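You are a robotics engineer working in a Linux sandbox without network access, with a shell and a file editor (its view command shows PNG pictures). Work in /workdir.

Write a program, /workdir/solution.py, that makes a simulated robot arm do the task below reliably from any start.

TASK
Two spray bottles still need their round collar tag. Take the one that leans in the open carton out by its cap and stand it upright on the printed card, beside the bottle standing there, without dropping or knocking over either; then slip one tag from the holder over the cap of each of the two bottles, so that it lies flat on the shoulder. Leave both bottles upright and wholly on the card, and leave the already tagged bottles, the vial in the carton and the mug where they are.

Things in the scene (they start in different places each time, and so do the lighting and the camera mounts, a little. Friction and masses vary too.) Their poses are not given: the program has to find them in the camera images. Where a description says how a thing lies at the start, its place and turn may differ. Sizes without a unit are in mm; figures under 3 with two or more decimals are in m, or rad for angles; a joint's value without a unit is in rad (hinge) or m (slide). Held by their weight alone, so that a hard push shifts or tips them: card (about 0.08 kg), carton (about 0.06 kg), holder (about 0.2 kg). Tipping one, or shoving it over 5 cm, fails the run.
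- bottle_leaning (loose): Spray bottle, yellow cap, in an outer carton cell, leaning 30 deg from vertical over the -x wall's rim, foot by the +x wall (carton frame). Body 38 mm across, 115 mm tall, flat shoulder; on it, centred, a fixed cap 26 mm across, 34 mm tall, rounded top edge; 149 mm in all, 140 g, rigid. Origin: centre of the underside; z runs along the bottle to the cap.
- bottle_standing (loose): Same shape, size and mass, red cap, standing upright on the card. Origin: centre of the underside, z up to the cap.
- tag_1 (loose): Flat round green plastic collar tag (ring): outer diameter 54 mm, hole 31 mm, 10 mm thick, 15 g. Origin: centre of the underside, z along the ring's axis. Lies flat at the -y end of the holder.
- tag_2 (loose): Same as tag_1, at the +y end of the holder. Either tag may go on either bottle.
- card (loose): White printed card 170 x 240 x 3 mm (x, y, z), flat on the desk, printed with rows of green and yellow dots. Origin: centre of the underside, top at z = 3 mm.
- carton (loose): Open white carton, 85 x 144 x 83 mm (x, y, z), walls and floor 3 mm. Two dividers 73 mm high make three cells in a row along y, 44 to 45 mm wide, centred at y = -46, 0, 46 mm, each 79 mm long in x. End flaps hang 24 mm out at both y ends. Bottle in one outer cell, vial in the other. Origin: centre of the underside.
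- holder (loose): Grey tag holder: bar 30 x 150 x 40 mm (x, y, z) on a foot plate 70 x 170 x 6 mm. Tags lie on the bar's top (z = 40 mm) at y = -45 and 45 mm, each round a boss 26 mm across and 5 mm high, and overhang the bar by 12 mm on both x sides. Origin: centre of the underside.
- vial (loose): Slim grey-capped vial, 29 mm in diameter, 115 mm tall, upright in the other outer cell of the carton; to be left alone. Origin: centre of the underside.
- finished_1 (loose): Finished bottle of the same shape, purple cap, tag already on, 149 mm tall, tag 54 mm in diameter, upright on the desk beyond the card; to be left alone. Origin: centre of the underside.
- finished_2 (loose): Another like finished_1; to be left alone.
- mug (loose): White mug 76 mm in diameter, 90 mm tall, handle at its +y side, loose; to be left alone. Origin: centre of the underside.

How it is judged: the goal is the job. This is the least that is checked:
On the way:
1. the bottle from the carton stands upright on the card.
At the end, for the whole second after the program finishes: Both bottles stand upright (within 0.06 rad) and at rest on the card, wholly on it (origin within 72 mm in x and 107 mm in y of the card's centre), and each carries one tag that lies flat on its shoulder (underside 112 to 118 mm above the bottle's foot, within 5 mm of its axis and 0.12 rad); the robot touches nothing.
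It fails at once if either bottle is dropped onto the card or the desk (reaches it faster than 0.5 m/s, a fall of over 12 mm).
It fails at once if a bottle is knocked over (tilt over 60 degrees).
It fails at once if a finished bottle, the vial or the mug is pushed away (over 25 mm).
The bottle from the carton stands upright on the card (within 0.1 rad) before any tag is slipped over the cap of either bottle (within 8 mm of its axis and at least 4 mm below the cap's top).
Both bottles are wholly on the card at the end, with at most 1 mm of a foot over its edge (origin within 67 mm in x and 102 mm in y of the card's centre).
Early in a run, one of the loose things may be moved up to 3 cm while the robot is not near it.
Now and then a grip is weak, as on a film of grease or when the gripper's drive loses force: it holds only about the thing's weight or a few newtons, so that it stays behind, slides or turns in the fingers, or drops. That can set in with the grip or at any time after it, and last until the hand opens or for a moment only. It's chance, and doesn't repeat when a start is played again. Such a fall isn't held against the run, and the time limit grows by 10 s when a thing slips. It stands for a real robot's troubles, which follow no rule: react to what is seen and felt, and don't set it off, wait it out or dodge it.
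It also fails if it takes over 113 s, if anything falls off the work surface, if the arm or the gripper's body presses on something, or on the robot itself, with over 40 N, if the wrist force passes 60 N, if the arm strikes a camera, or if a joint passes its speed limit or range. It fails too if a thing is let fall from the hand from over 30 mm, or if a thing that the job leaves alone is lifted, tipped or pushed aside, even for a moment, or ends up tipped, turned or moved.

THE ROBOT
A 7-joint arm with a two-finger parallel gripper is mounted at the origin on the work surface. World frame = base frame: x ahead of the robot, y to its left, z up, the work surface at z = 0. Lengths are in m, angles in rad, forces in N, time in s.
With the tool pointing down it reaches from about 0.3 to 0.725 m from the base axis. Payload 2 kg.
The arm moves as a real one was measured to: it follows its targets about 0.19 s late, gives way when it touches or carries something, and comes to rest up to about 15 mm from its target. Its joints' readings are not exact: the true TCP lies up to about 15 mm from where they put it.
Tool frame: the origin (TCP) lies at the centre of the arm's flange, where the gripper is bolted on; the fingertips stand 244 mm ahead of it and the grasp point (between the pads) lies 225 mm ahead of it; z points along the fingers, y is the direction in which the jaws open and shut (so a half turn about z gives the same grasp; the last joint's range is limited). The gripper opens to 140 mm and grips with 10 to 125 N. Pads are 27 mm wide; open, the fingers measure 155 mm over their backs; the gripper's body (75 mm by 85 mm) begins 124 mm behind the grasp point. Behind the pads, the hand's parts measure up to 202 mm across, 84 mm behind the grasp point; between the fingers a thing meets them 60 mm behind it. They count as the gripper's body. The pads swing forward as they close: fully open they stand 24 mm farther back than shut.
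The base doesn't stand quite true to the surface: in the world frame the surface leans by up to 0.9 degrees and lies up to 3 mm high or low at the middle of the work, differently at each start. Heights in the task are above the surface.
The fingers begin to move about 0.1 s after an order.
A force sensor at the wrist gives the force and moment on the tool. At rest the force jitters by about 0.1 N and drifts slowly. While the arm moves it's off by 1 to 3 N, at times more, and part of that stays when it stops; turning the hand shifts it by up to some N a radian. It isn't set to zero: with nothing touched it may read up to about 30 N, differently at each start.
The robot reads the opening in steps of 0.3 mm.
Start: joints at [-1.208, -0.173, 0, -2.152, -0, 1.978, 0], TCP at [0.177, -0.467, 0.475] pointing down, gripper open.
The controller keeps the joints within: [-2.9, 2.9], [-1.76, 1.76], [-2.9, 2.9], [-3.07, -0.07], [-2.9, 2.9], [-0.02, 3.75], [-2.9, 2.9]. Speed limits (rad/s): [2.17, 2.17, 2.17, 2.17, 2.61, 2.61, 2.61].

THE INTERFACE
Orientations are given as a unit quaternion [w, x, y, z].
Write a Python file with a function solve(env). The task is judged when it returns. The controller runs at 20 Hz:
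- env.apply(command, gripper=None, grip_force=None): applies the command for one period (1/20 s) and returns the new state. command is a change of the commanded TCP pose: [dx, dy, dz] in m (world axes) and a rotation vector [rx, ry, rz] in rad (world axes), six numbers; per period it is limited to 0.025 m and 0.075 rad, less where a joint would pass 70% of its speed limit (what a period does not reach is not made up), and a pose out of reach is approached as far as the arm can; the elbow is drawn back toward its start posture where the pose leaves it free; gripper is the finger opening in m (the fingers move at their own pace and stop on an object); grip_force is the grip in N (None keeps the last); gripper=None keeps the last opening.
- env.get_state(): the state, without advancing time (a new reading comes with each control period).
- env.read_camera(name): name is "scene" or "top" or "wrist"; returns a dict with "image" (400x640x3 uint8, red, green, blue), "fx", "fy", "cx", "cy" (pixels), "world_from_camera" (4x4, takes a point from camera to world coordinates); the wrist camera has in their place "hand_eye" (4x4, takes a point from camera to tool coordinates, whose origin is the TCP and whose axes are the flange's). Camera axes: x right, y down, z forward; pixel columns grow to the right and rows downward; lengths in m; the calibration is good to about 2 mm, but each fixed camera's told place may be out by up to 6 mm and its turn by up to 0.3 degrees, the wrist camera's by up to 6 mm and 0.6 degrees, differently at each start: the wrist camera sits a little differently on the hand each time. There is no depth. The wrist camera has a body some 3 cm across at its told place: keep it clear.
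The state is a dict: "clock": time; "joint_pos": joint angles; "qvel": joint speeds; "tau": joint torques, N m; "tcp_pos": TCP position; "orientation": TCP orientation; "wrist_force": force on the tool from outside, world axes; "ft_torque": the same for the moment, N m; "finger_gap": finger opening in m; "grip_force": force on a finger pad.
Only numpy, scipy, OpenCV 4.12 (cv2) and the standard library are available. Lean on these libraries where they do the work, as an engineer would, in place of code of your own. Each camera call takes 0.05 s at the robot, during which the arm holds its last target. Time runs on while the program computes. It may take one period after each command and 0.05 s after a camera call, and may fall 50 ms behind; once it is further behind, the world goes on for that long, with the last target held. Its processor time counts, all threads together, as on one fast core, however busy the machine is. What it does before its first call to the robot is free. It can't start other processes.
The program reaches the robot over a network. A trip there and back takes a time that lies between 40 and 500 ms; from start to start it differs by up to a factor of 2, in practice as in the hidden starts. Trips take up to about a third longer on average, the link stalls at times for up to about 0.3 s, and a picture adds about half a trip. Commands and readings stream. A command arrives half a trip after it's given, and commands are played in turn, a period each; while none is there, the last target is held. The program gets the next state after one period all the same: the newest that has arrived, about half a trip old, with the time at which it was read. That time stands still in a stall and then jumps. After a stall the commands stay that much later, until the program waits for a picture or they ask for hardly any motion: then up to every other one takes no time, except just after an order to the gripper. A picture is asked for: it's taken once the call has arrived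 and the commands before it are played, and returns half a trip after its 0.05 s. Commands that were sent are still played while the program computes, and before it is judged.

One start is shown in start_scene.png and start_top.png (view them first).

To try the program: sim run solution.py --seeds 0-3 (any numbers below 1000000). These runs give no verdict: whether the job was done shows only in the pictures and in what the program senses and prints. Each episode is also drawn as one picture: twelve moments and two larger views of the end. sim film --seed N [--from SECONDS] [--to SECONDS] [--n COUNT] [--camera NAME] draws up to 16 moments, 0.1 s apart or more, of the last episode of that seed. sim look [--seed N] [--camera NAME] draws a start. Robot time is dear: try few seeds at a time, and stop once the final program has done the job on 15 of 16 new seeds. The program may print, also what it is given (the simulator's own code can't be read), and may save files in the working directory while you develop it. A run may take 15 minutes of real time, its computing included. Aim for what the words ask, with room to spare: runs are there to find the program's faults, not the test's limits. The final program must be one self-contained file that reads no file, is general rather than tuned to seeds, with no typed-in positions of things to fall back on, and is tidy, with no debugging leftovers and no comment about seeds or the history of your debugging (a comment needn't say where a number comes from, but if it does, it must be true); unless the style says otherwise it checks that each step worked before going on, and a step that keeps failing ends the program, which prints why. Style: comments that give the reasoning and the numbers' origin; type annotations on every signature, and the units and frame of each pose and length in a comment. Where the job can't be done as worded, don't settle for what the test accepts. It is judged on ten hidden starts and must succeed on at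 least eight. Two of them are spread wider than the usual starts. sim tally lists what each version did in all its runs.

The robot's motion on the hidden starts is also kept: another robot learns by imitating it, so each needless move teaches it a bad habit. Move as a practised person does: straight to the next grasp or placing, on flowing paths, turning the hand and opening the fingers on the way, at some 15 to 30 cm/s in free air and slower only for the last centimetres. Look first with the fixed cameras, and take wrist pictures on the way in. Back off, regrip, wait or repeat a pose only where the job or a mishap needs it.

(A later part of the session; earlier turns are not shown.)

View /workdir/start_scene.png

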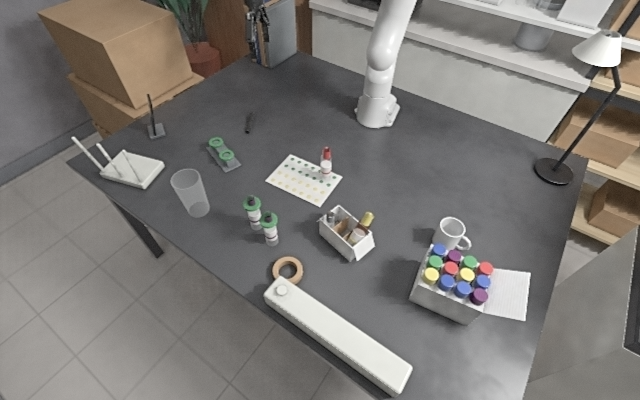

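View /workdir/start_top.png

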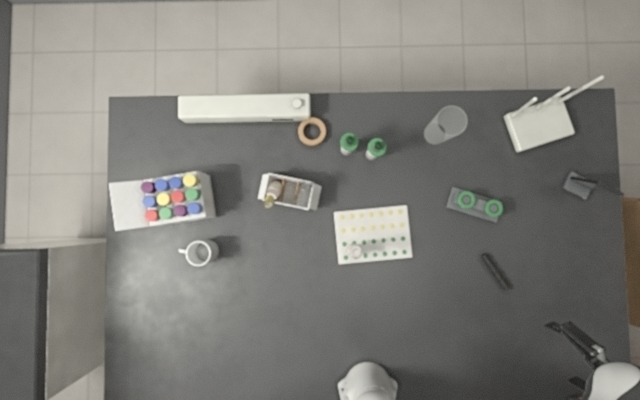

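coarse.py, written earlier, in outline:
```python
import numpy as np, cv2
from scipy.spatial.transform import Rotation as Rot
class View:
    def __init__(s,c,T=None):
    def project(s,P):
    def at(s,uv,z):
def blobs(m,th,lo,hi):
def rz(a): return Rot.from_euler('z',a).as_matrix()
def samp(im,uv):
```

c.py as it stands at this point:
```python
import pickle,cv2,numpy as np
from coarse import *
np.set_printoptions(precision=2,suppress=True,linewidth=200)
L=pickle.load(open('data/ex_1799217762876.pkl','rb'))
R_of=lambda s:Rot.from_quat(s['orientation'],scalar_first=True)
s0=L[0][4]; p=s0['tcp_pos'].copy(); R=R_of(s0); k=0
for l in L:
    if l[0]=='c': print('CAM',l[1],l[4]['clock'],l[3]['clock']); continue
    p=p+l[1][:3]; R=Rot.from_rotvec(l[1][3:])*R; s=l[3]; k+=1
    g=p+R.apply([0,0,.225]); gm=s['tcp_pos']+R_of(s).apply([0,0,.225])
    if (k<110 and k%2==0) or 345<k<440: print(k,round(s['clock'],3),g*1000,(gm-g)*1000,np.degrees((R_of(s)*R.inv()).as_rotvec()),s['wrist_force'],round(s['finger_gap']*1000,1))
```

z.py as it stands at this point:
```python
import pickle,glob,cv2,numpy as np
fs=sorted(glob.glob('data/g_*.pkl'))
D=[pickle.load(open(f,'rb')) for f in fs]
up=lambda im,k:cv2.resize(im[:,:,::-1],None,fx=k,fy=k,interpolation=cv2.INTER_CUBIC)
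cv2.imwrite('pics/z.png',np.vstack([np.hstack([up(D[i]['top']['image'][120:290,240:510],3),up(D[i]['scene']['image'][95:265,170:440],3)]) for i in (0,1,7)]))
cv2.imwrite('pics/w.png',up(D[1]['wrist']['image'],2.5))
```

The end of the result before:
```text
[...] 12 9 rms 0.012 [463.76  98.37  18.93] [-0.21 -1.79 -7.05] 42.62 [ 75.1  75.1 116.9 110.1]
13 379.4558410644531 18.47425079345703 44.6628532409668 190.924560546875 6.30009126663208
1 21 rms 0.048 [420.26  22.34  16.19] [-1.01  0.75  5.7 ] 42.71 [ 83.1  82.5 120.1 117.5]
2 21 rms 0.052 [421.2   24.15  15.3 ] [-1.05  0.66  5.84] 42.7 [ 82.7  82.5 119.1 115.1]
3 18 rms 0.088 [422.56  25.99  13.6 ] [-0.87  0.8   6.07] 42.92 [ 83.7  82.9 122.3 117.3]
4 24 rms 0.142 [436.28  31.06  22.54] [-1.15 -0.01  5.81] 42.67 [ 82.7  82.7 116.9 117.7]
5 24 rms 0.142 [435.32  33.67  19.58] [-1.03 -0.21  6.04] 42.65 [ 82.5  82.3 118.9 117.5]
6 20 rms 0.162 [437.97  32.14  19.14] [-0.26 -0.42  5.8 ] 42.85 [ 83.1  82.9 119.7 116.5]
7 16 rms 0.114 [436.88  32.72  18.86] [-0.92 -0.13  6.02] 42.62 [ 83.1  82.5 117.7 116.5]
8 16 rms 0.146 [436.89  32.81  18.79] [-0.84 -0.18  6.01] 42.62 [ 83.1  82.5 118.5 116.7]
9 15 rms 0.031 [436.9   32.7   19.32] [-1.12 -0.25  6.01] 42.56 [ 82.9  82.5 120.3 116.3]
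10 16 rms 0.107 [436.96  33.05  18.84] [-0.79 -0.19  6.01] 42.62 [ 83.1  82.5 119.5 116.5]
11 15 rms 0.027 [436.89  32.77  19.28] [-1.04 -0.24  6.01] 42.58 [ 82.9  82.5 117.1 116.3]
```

```bash
cd /workdir; cat > kin.py <<'E'
import numpy as np, cv2, pickle
from scipy.spatial.transform import Rotation as Rot
A=[0,0,0,.0825,-.0825,0,.088]; Dd=[.333,0,.316,0,.384,0,0]; AL=np.array([0,-1,1,1,-1,1,1])*np.pi/2
def fk(q):
    T=np.eye(4); Z=[];O=[]
    for a,d,al,t in zip(A,Dd,AL,q):
        ca,sa,c,s=np.cos(al),np.sin(al),np.cos(t),np.sin(t)
        T=T@np.array([[c,-s,0,a],[s*ca,c*ca,-sa,-d*sa],[s*sa,c*sa,ca,d*ca],[0,0,0,1]]); Z.append(T[:3,2]);O.append(T[:3,3])
    T=T.copy(); T[:3,3]+=.107*T[:3,2]; Z=np.array(Z)
    return T,np.vstack([np.cross(Z,T[:3,3]-np.array(O)).T,Z.T])
R_of=lambda s:Rot.from_quat(s['orientation'],scalar_first=True)
Q0=np.array([-1.208,-0.173,0,-2.152,0,1.978,0])
def replay(L,k):
    s0=L[0][4]; q=Q0.copy(); T,_=fk(q); p=T[:3,3].copy(); R=Rot.from_matrix(T[:3,:3]); out=[]
    for l in L:
        if l[0]!='a': continue
        p=p+l[1][:3]; R=Rot.from_rotvec(l[1][3:])*R
        for it in range(2):
            T,J=fk(q); e=np.r_[p-T[:3,3],(R*Rot.from_matrix(T[:3,:3]).inv()).as_rotvec()]; Ji=np.linalg.pinv(J)
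            q=q+Ji@e+(k*(np.eye(7)-Ji@J)@(Q0-q) if it==0 else 0)
        out.append(np.r_[l[3]['clock'],q,l[3]['joint_pos']])
    return np.array(out)
def plot(series,f,h=220,w=1900):
    ims=[]
    for name,t,ys,lim in series:
        im=np.full((h,w,3),255,'u1'); X=(t-t[0])/(t[-1]-t[0])*(w-1)
        for g in np.linspace(-1,1,5): cv2.line(im,(0,int(h/2-g*h/2)),(w,int(h/2-g*h/2)),(200,200,200) if g else (90,90,90))
        for y,c in zip(ys,[(200,0,0),(0,150,0),(0,0,220),(0,160,200)]): cv2.polylines(im,[np.c_[X,h/2-np.clip(y/lim,-1,1)*h/2].astype('i4')],False,c)
        cv2.putText(im,'%s +-%g'%(name,lim),(3,14),0,.5,(0,0,0)); ims.append(im)
    cv2.imwrite(f,np.vstack(ims))
if __name__=='__main__':
    np.set_printoptions(precision=4,suppress=True,linewidth=200)
    L=pickle.load(open('data/ex_1799217762876.pkl','rb')); s=L[200][3]; T,_=fk(s['joint_pos']); print(T[:3,3]-s['tcp_pos'],(Rot.from_matrix(T[:3,:3]).inv()*R_of(s)).as_rotvec())
    best=[]
    for k in(0,.005,.01,.02,.03,.05,.1,.2):
        o=replay(L,k); best.append((np.abs(o[:-12,3]-o[12:,10]).mean(),k)); print(best[-1])
    o=replay(L,min(best)[1]); t=np.arange(len(o))*1.
    plot([('q%d'%(j+1),t,[o[:,1+j]-o[:,8+j],np.gradient(o[:,8+j])],.03) for j in range(7)],'pics/z.png')
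E
python3 kin.py
```

View /workdir/pics/z.png

```text
[ 0. -0. -0.] [ 0. -0. -0.]
(np.float64(0.4384385484853328), 0)
(np.float64(0.41673589372416225), 0.005)
(np.float64(0.4098832227811675), 0.01)
(np.float64(0.405128327611588), 0.02)
(np.float64(0.40339327976191114), 0.03)
(np.float64(0.40233792178366196), 0.05)
(np.float64(0.4035007281541784), 0.1)
(np.float64(0.40481329197040267), 0.2)
```

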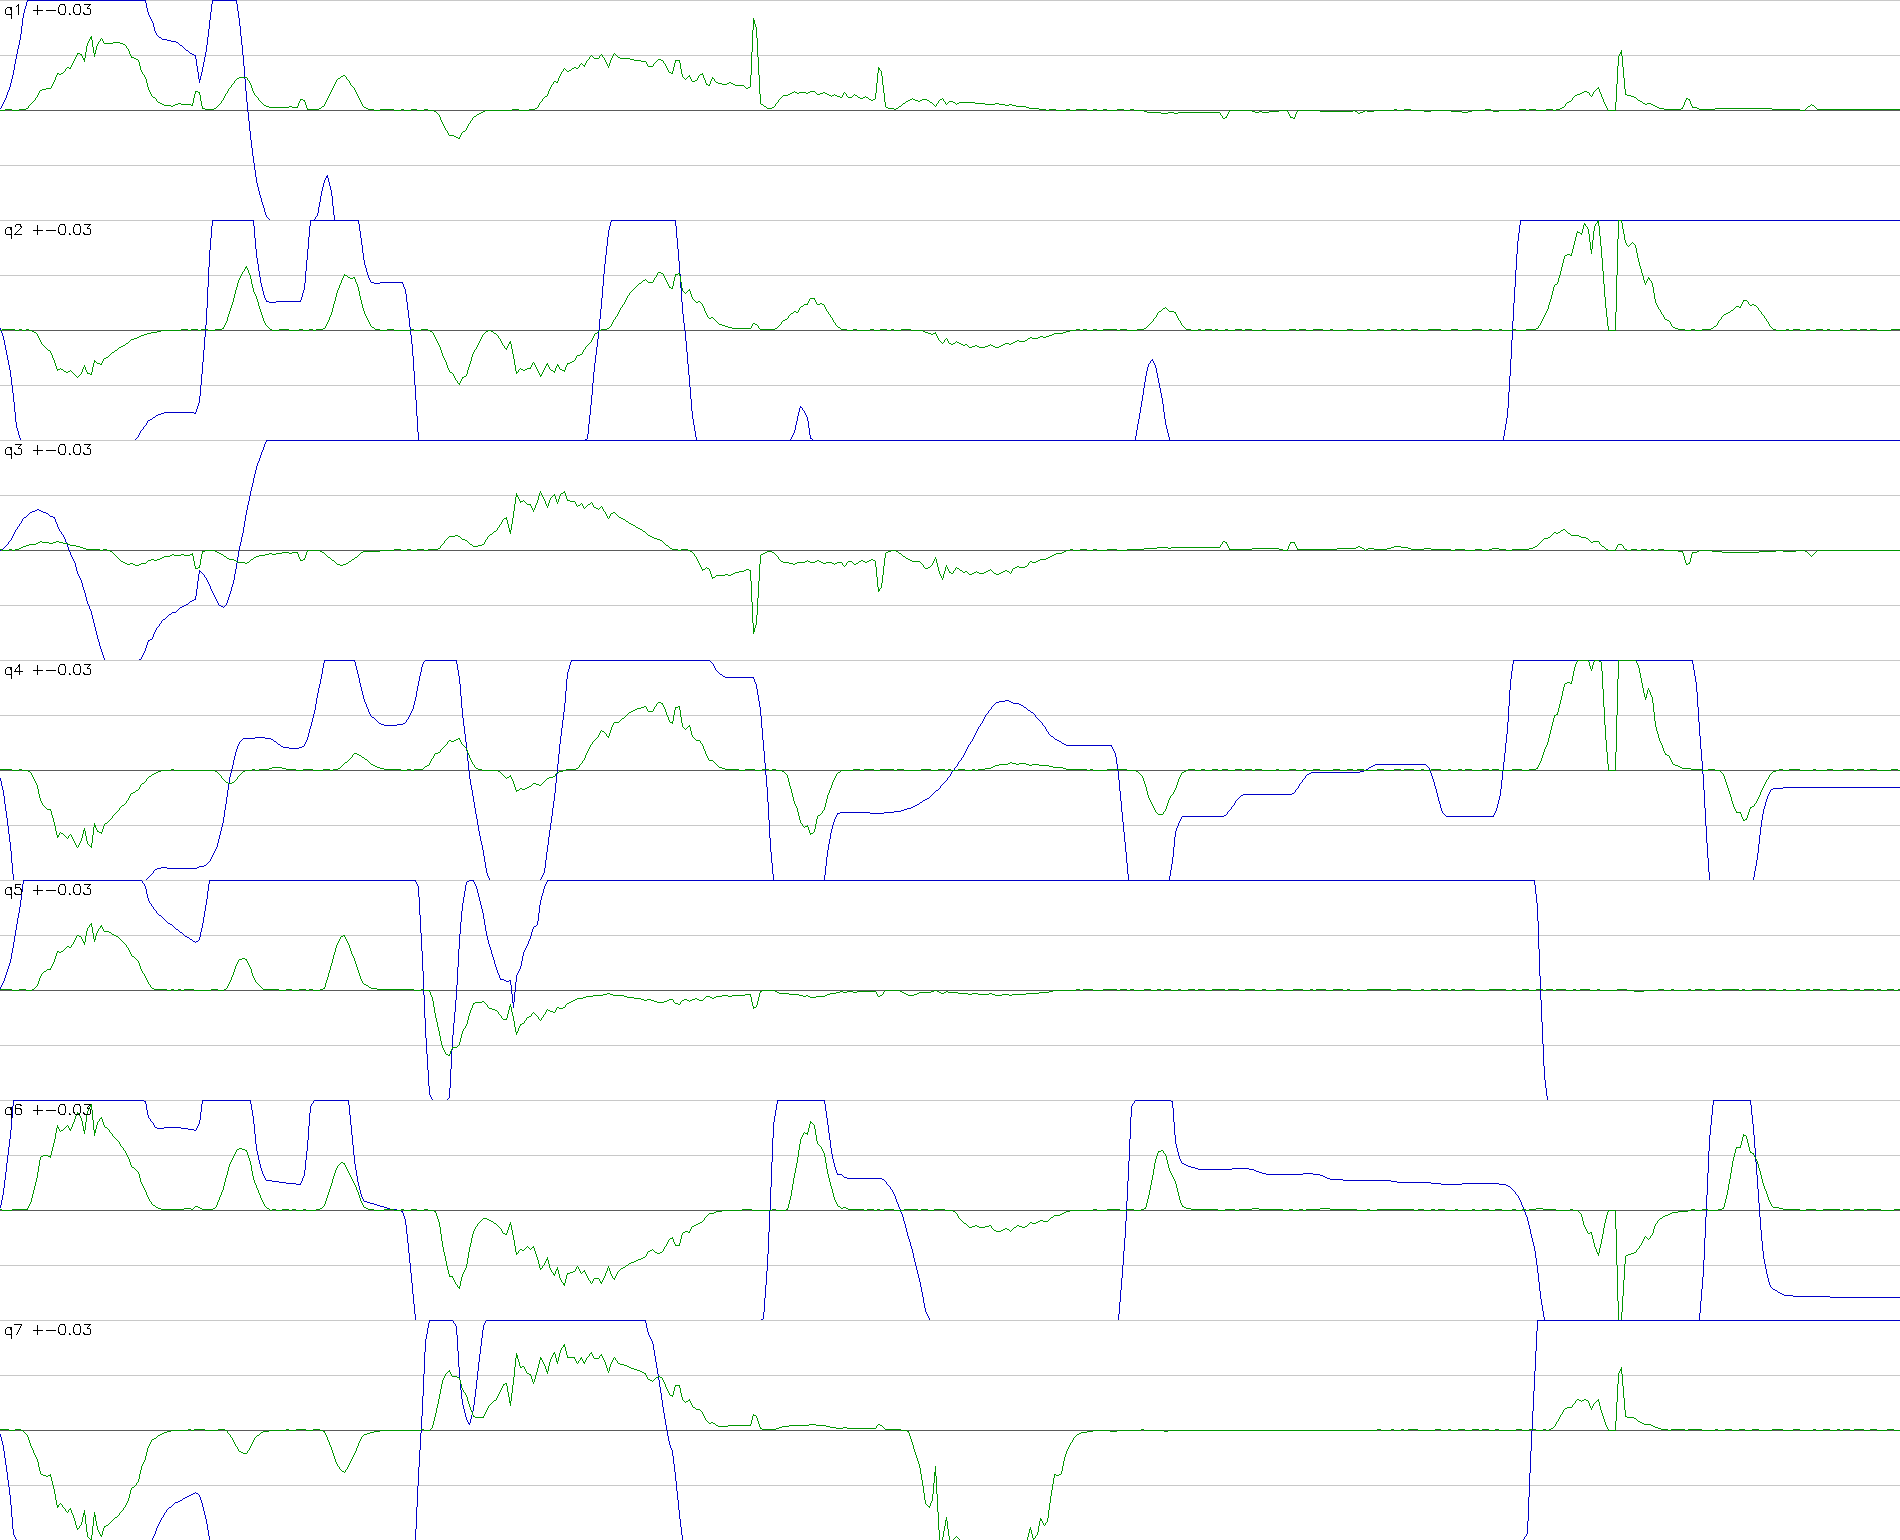

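```bash
cd /workdir; cat > c.py <<'E'
from kin import *
np.set_printoptions(precision=4,suppress=True,linewidth=200)
def replay(L,k,w,lim):
    q=Q0.copy(); T,_=fk(q); p=T[:3,3].copy(); R=Rot.from_matrix(T[:3,:3]); out=[]; tprev=0; extra=0
    for l in L:
        if l[0]=='c': extra+=int(round((l[3]['clock']-l[4]['clock'])/.05)); continue
        if l[0]!='a': continue
        p=p+l[1][:3]; R=Rot.from_rotvec(l[1][3:])*R
        for it in range(2):
            T,J=fk(q); e=np.r_[p-T[:3,3],(R*Rot.from_matrix(T[:3,:3]).inv()).as_rotvec()]; Ji=np.linalg.pinv(J)
            n=k*(1+extra*lim)*(np.eye(7)-Ji@J)@(w*(Q0-q)) if it==0 else 0
            q=q+Ji@e+n
        extra=0
        out.append(np.r_[l[3]['clock'],q,l[3]['joint_pos']])
    return np.array(out)
L=pickle.load(open('data/ex_1799217762876.pkl','rb')); B=[]
for w in ([0,0,1,0,0,0,0],[0,1,1,1,1,1,0],[0,0,1,0,1,0,0],[0,1,1,1,0,0,0]):
  for k in(.01,.02,.03,.05,.1):
   for lim in(0,1):
    o=replay(L,k,np.array(w),lim); B.append((round(np.abs(o[:-12,3]-o[12:,10]).mean(),4),k,w,lim))
B.sort(); print(B[:6])
o=replay(L,B[0][1],np.array(B[0][2]),B[0][3]); t=np.arange(len(o))*1.
plot([('q%d'%(j+1),t,[o[:,1+j]-o[:,8+j],np.gradient(o[:,8+j])],.04) for j in range(7)]+[('q3',t,[o[:,3],o[:,10]],.5)],'pics/z.png',h=190)
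E
python3 c.py
```

View /workdir/pics/z.png

```text
[(np.float64(0.0205), 0.03, [0, 1, 1, 1, 1, 1, 0], 1), (np.float64(0.0242), 0.03, [0, 1, 1, 1, 1, 1, 0], 0), (np.float64(0.0294), 0.05, [0, 0, 1, 0, 0, 0, 0], 0), (np.float64(0.0295), 0.05, [0, 1, 1, 1, 1, 1, 0], 0), (np.float64(0.0324), 0.03, [0, 0, 1, 0, 1, 0, 0], 1), (np.float64(0.0332), 0.05, [0, 1, 1, 1, 0, 0, 0], 0)]
```

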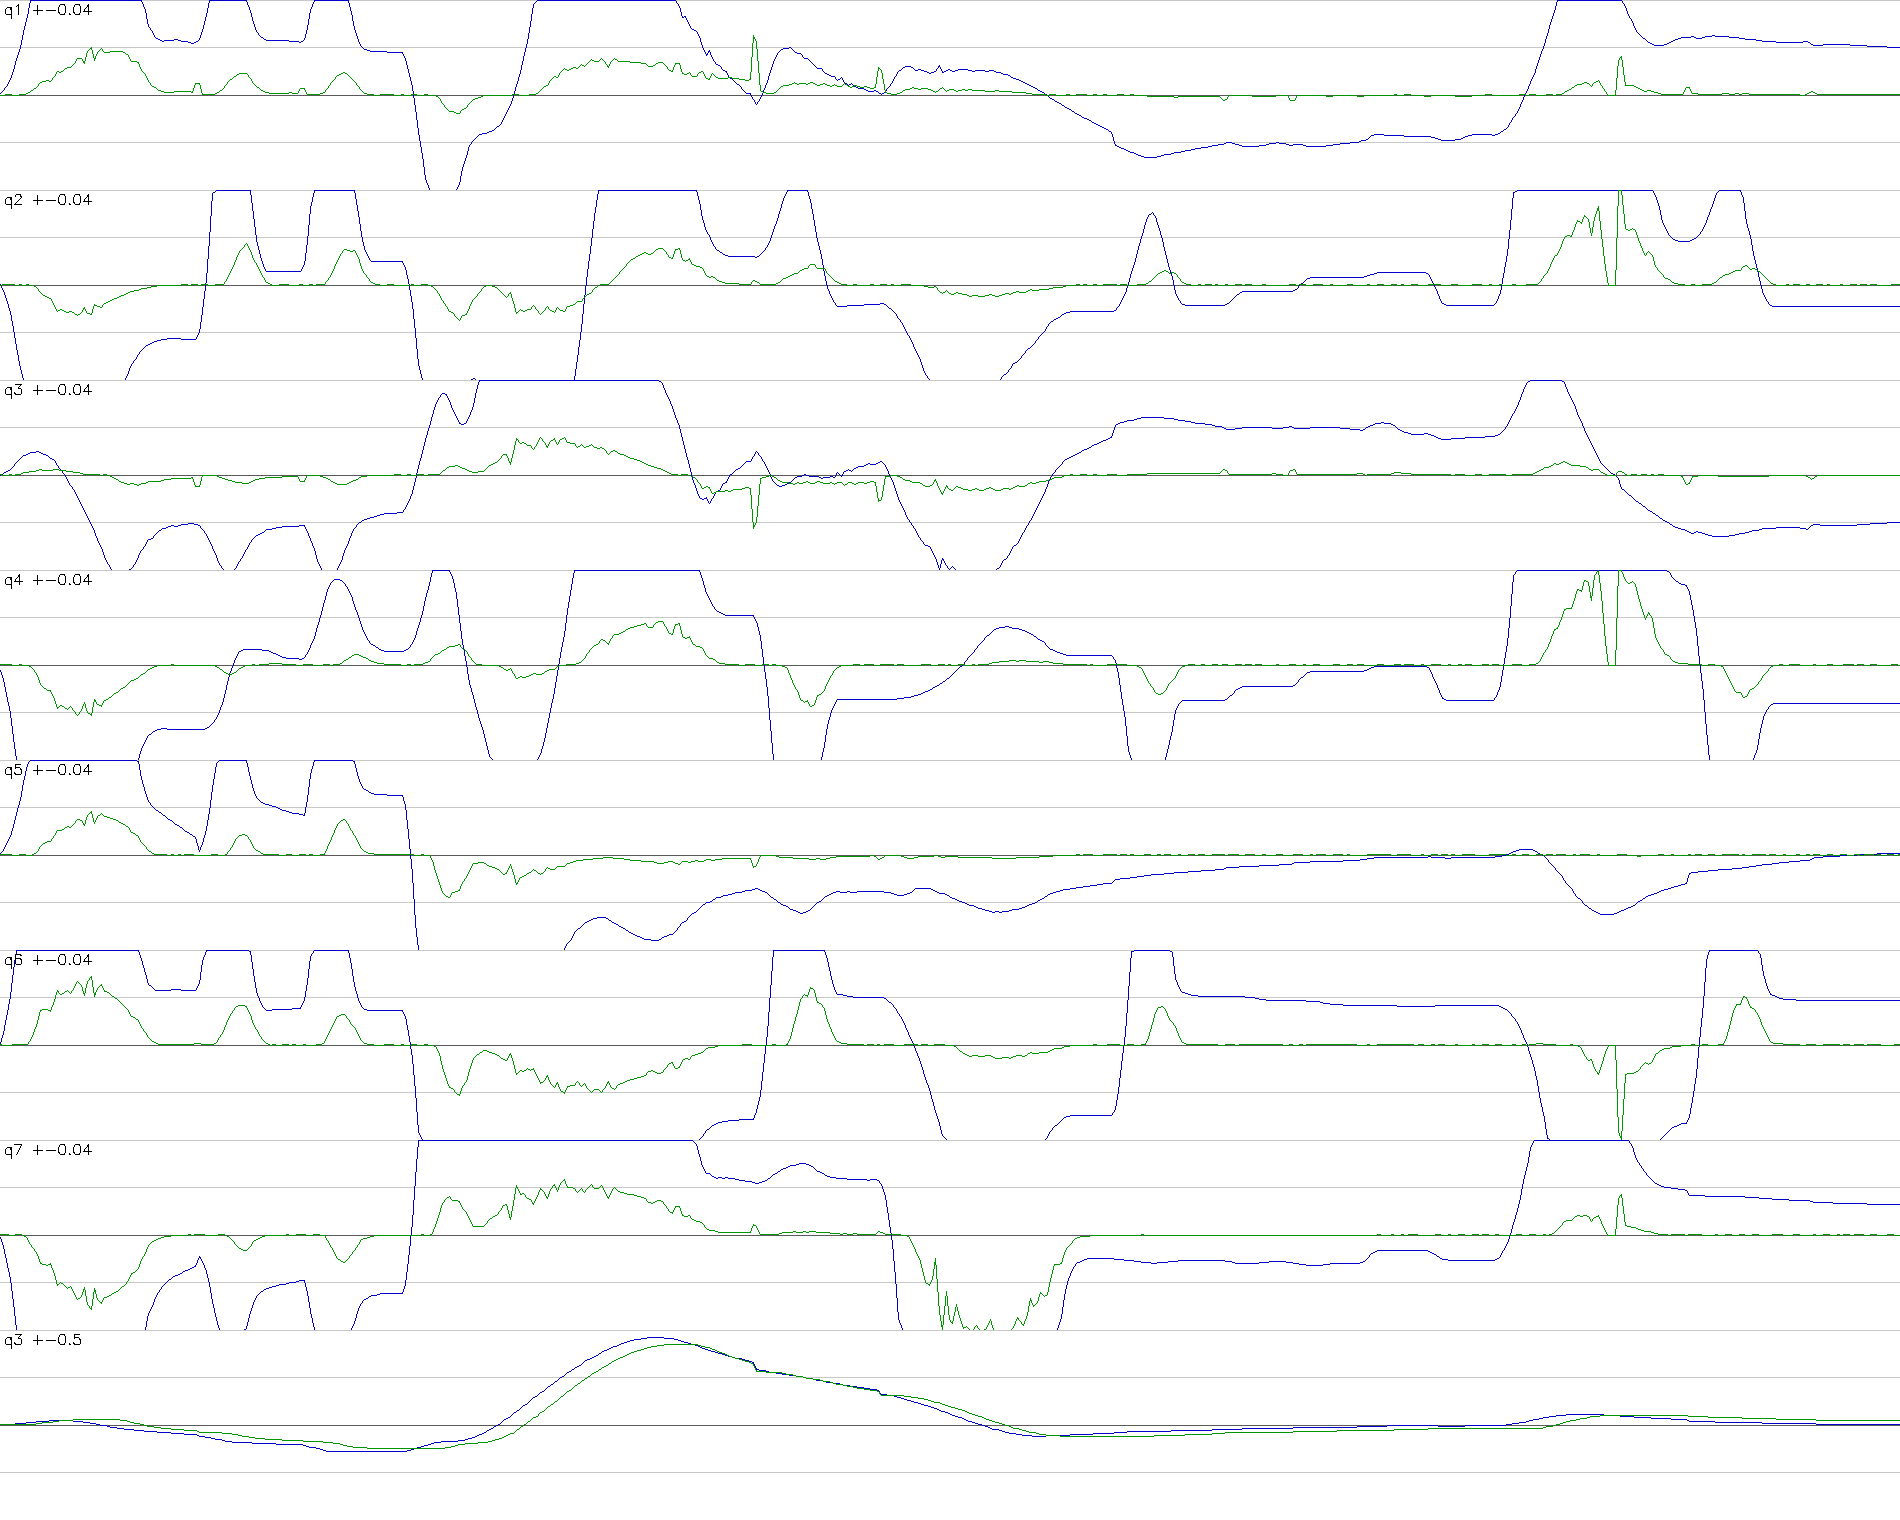

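```bash
cd /workdir; cat > c2.py <<'E'
exec(open('c.py').read().split("L=pickle")[0])
L=pickle.load(open('data/ex_1799217762876.pkl','rb'))
o=replay(L,.03,np.array([0,1,1,1,1,1,0]),1); t=np.arange(len(o))*1.
Kq=np.diag([40,30,50,25,35,25,10.]); Kx=np.diag([750,750,750,15,15,15.])
tau=[]; d=7
for i,r in enumerate(o):
    T,J=fk(r[8:]); e=o[max(i-d,0),1:8]-r[8:]
    n=np.linalg.svd(J)[2][-1]; e=e-n*(n@e)
    tau.append((Kq+J.T@Kx@J)@e)
tau=np.array(tau); S=[l[3] for l in L if l[0]=='a']; qv=np.array([s['qvel'] for s in S]); tm=np.array([s['tau'] for s in S])
plot([('q%d'%(j+1),t,[tau[:,j],qv[:,j]*10]+([tm[:,j]] if j in(0,6) else []),4) for j in range(7)],'pics/z.png',h=200)
E
python3 c2.py
```

View /workdir/pics/z.png

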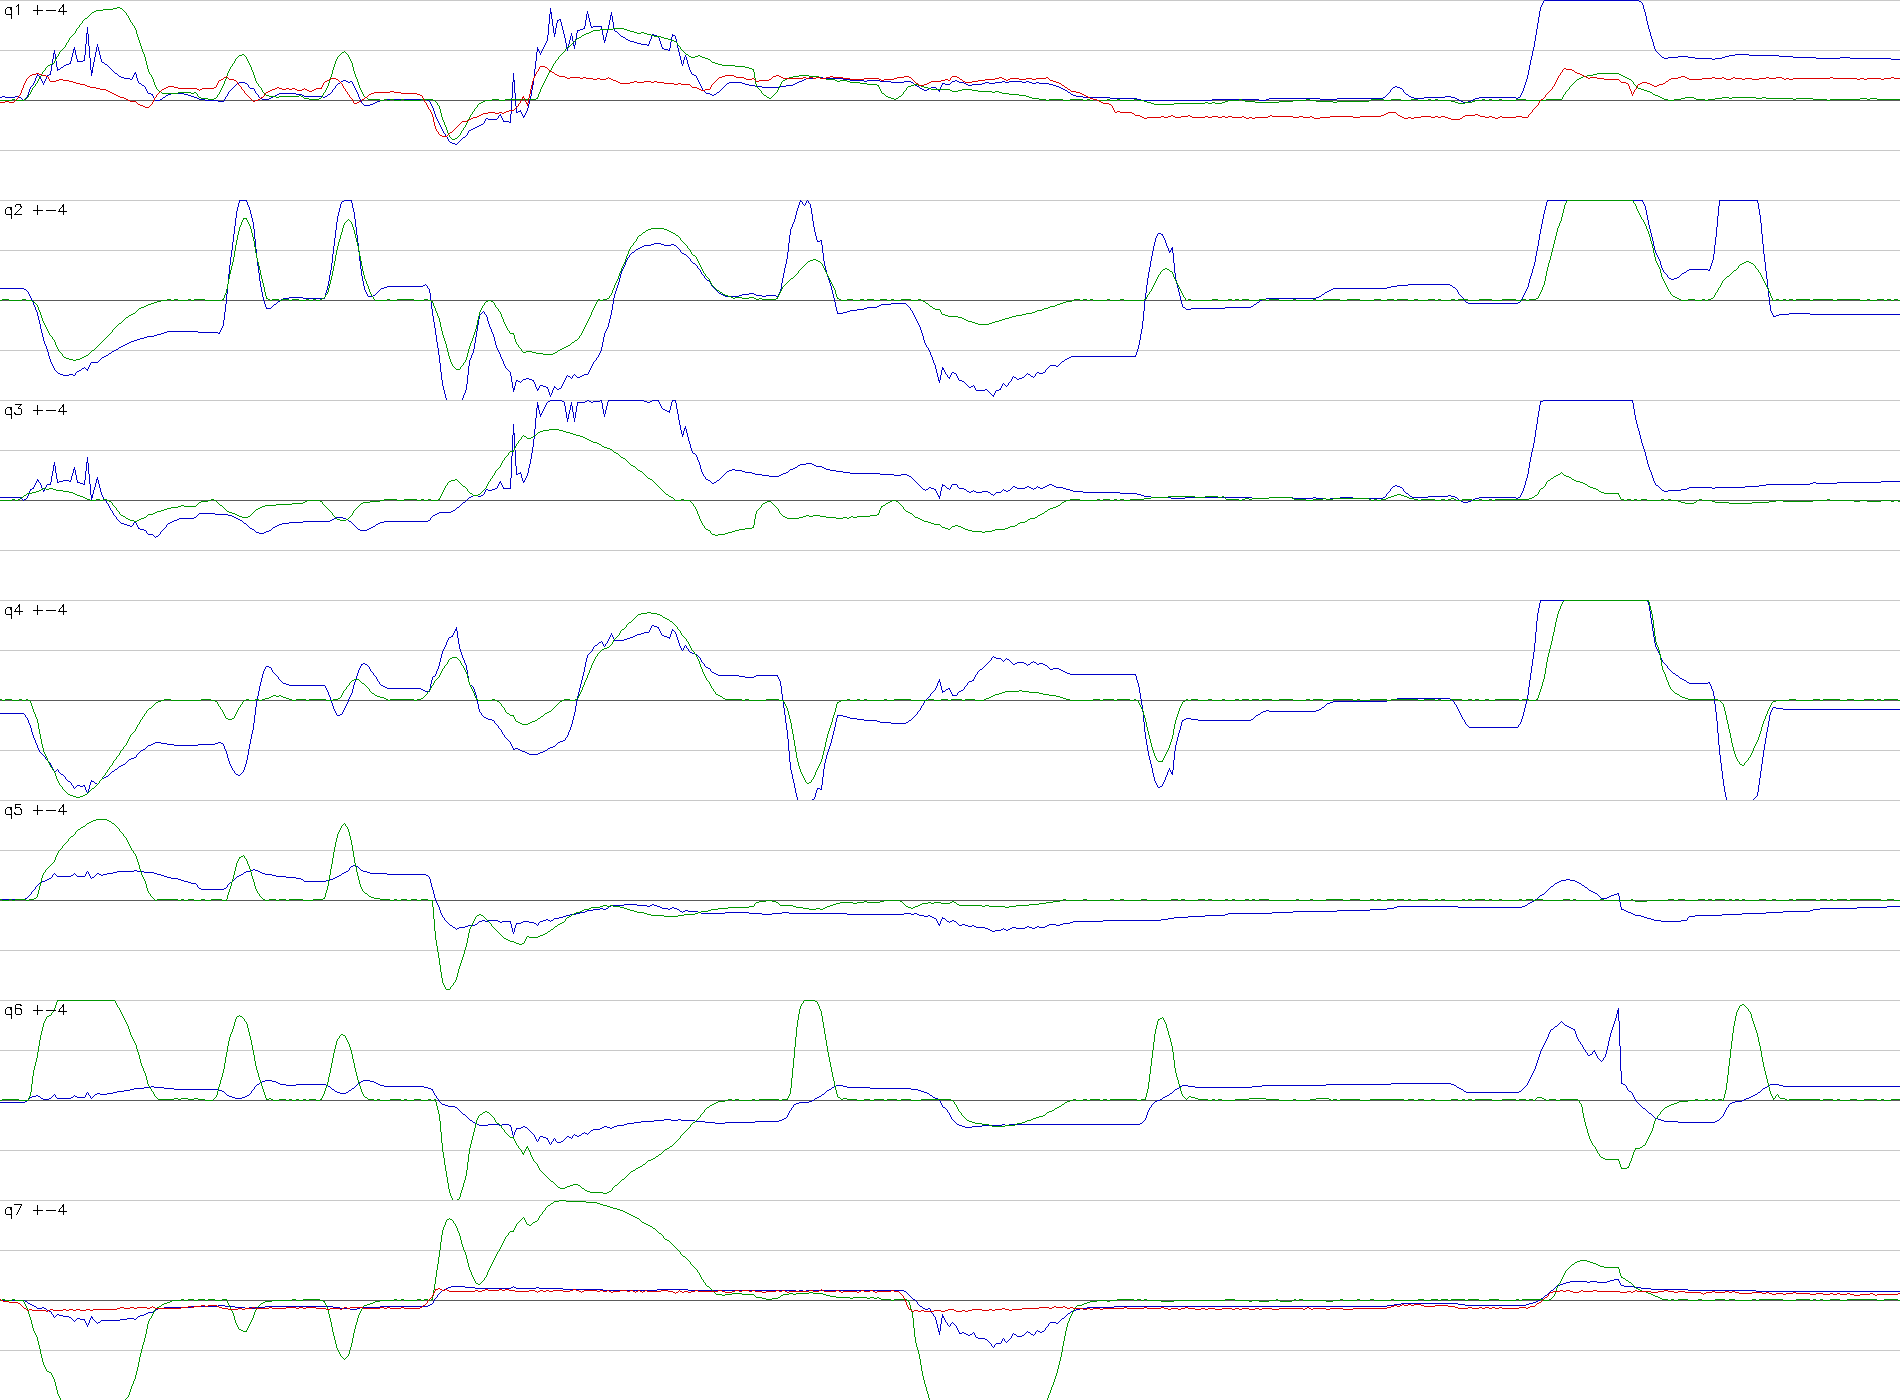

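```bash
cd /workdir; cat > c.py <<'E'
import pickle,glob,cv2,numpy as np
from coarse import *
fs=sorted(glob.glob('data/g_*.pkl')); o=[]
for f in fs[:12]:
    d=pickle.load(open(f,'rb')); v=View(d['wrist'],d['wrist']['hand_eye']); t=[]
    for sg,x0 in((1,125),(-1,390)):
        im=cv2.resize(v.image[205:305,x0:x0+100,::-1],None,fx=3,fy=3,interpolation=cv2.INTER_CUBIC)
        P=np.array([[-.0135,.0775,.165],[-.0135,.0775,.22],[-.0135,.07,.22],[.0135,.07,.22],[.0135,.07,.165]])*[1,sg,1]
        uv=(v.project(P)-[x0,205]+.5)*3-.5
        cv2.polylines(im,[(uv*16).astype('i4')],False,(0,0,255),1,cv2.LINE_AA,4); t.append(im)
    o.append(np.hstack(t))
cv2.imwrite('pics/z.png',np.vstack([np.hstack(o[i:i+3]) for i in range(0,12,3)]))
E
python3 c.py
```

View /workdir/pics/z.png

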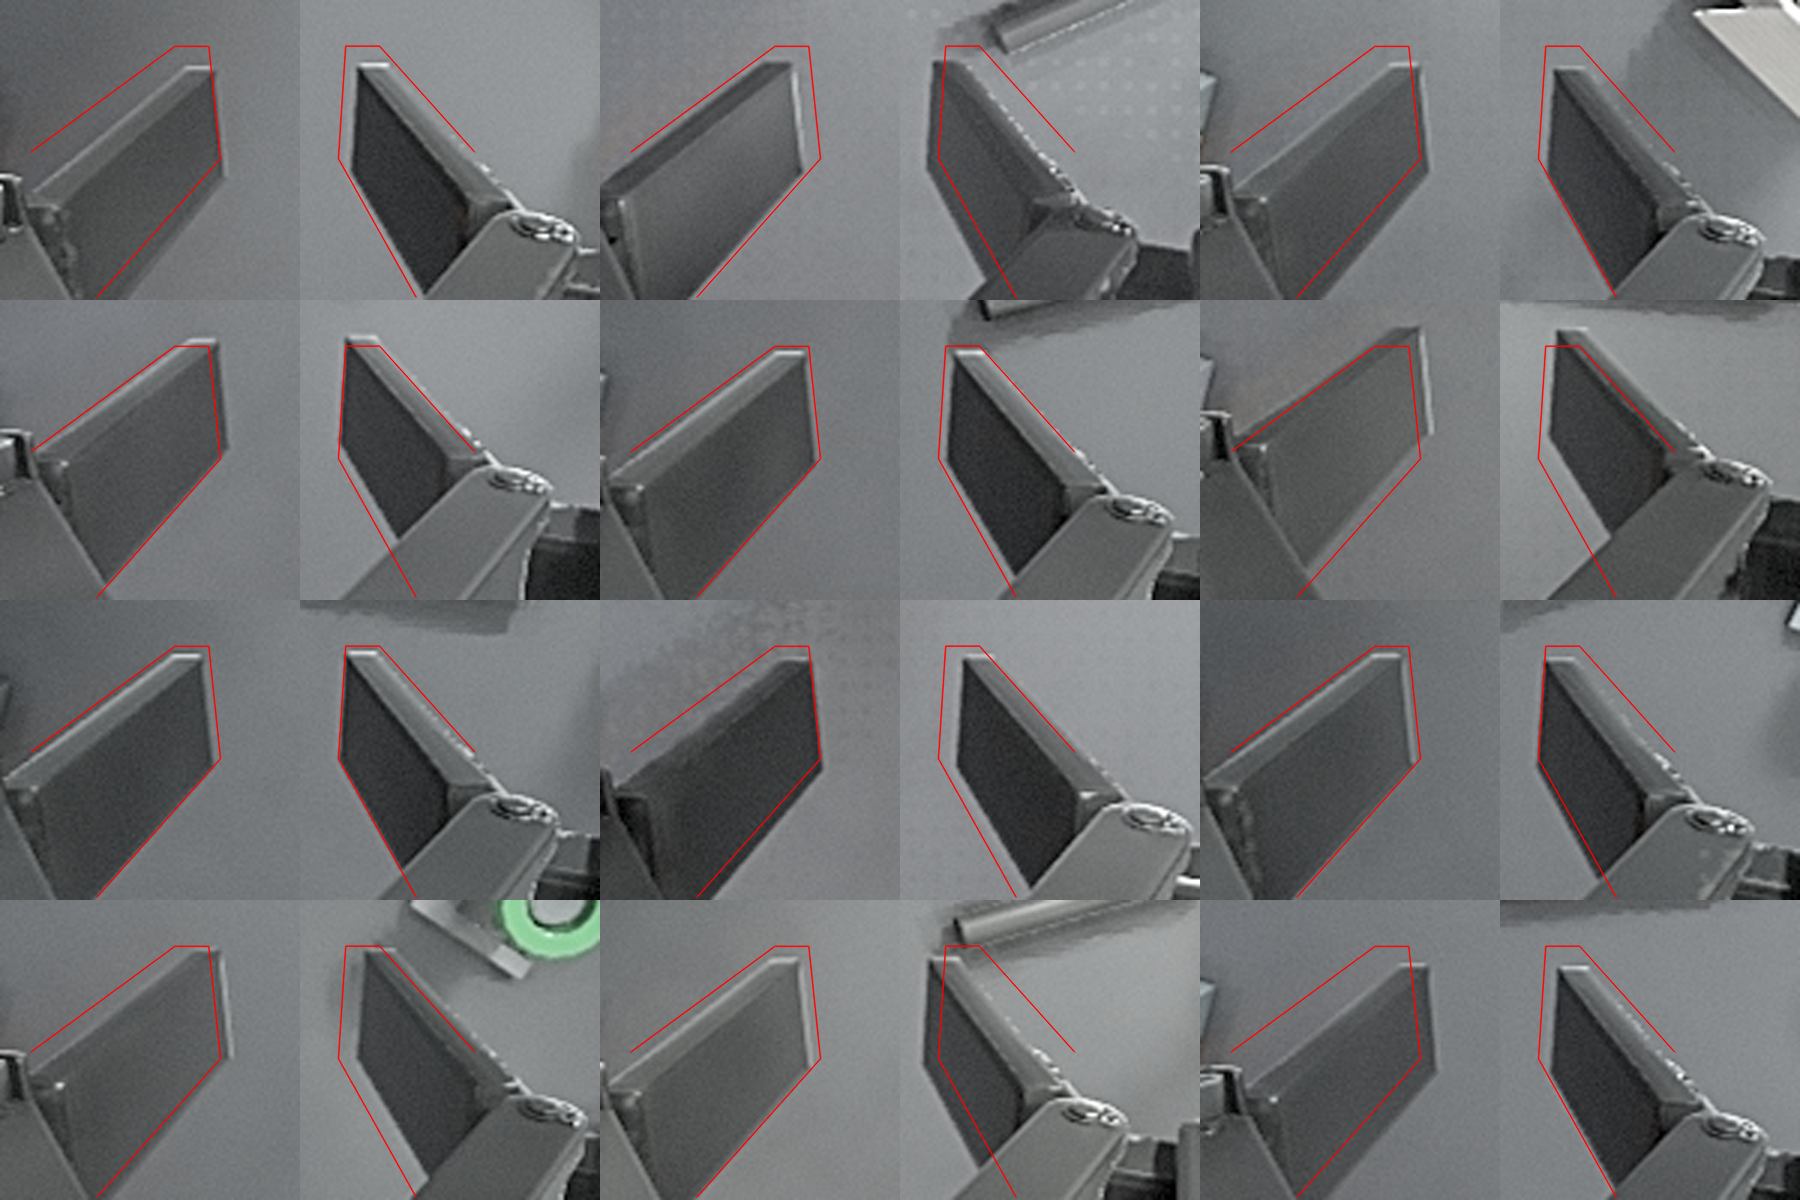

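```bash
cd /workdir; cat > mock.py <<'E'
"""Offline stand-in for the arm (no cameras, no objects), fitted by eye to logged runs."""
from kin import *
MS=[4.97,.65,3.23,3.59,1.23,1.67,.74+1.3]; CM=np.array([(0,0,-.048),(0,-.029,0),(.0275,.039,-.0665),(-.053,.104,.027),(-.012,.041,-.038),(.06,-.014,-.01),(0,0,.135)])
def mass(q):
    T=np.eye(4); Z=[];O=[];M=np.eye(7)*.1
    for i,(a,d,al,t) in enumerate(zip(A,Dd,AL,q)):
        ca,sa,c,s=np.cos(al),np.sin(al),np.cos(t),np.sin(t)
        T=T@np.array([[c,-s,0,a],[s*ca,c*ca,-sa,-d*sa],[s*sa,c*sa,ca,d*ca],[0,0,0,1]]); Z.append(T[:3,2]);O.append(T[:3,3])
        J=np.cross(Z,T[:3,:3]@CM[i]+T[:3,3]-np.array(O)); M[:i+1,:i+1]+=MS[i]*J@J.T+.008*np.array(Z)@np.array(Z).T
    return M
Kq=np.diag([40,30,50,25,35,25,10.]); Kx=np.diag([750,750,750,15,15,15.]); Dq=np.diag([4,6,5,5,3,2,1.]); Dx=np.diag([37,37,37,2,2,2.])
class Mock:
    MotionError=RuntimeError
    def __init__(s,F=(.8,1.1,.8,1.,.7,.7,.33),B=(0,-.6,0,0,0,-.15,0),up=3,down=3,k=.03):
        s.F=np.array(F); s.B=np.array(B); s.q=Q0.copy(); s.v=np.zeros(7); s.qc=Q0.copy(); T,_=fk(Q0); s.p=T[:3,3].copy(); s.R=Rot.from_matrix(T[:3,:3]); s.t=0;s.k=k
        s.Q=[np.zeros(6)]*up; s.down=down; s.S=[s.state()]*(down+1); s.gap=.14
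    def state(s):
        T,_=fk(s.q); return dict(clock=s.t,joint_pos=s.q.copy(),qvel=s.v.copy(),tcp_pos=T[:3,3],orientation=Rot.from_matrix(T[:3,:3]).as_quat(scalar_first=True),wrist_force=np.zeros(3),finger_gap=.14,grip_force=0)
    def get_state(s): return s.S[-1-s.down]
    def apply(s,c,gripper=None,grip_force=None):
        s.Q.append(np.array(c,float)); c=s.Q.pop(0); s.p=s.p+c[:3]; s.R=Rot.from_rotvec(c[3:])*s.R
        for it in range(2):
            T,J=fk(s.qc); Ji=np.linalg.pinv(J); s.qc=s.qc+Ji@np.r_[s.p-T[:3,3],(s.R*Rot.from_matrix(T[:3,:3]).inv()).as_rotvec()]+(it==0)*s.k*(np.eye(7)-Ji@J)@(np.array([0,1,1,1,1,1,0])*(Q0-s.qc))
        _,J=fk(s.q); K=Kq+J.T@Kx@J; D=Dq+J.T@Dx@J; M=mass(s.q); h=.005
        for i in range(10):
            fr=np.diag(s.F/np.maximum(np.abs(s.v),.002))
            for _ in range(2):
                v=np.linalg.solve(M+h*(D+fr),M@s.v+h*(K@(s.qc-s.q)-s.B)); fr=np.diag(s.F/np.maximum(np.abs(v),.002))
            s.v=v; s.q=s.q+h*v
        s.t+=.05; s.S.append(s.state()); return s.get_state()
    def read_camera(s,n):
        for i in range(6): s.apply(np.zeros(6))
def pad(s): return s['tcp_pos']+R_of(s).apply([0,0,.225])
def replay_mock(L,**kw):
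    m=Mock(**kw); o=[]; T,_=fk(Q0); p=T[:3,3]; R=Rot.from_matrix(T[:3,:3])
    for l in L:
        if l[0]=='c': m.read_camera(0)
        elif l[0]=='a':
            s=m.apply(l[1]); p=p+l[1][:3]; R=Rot.from_rotvec(l[1][3:])*R; g=p+R.apply([0,0,.225]); o.append(np.r_[pad(s)-g,pad(l[3])-g,np.linalg.norm(l[3]['qvel'][[1,3,5,6]])])
    return np.array(o)*1000
if __name__=='__main__':
    o=replay_mock(pickle.load(open('data/ex_1799217762876.pkl','rb'))); t=np.arange(len(o))*1.
    plot([('xyz'[j],t,[o[:,j],o[:,3+j]],16) for j in range(3)],'pics/z.png',h=330)
E
time python3 mock.py
```

View /workdir/pics/z.png

```text

real	0m3.058s
user	0m2.805s
sys	0m0.174s
```

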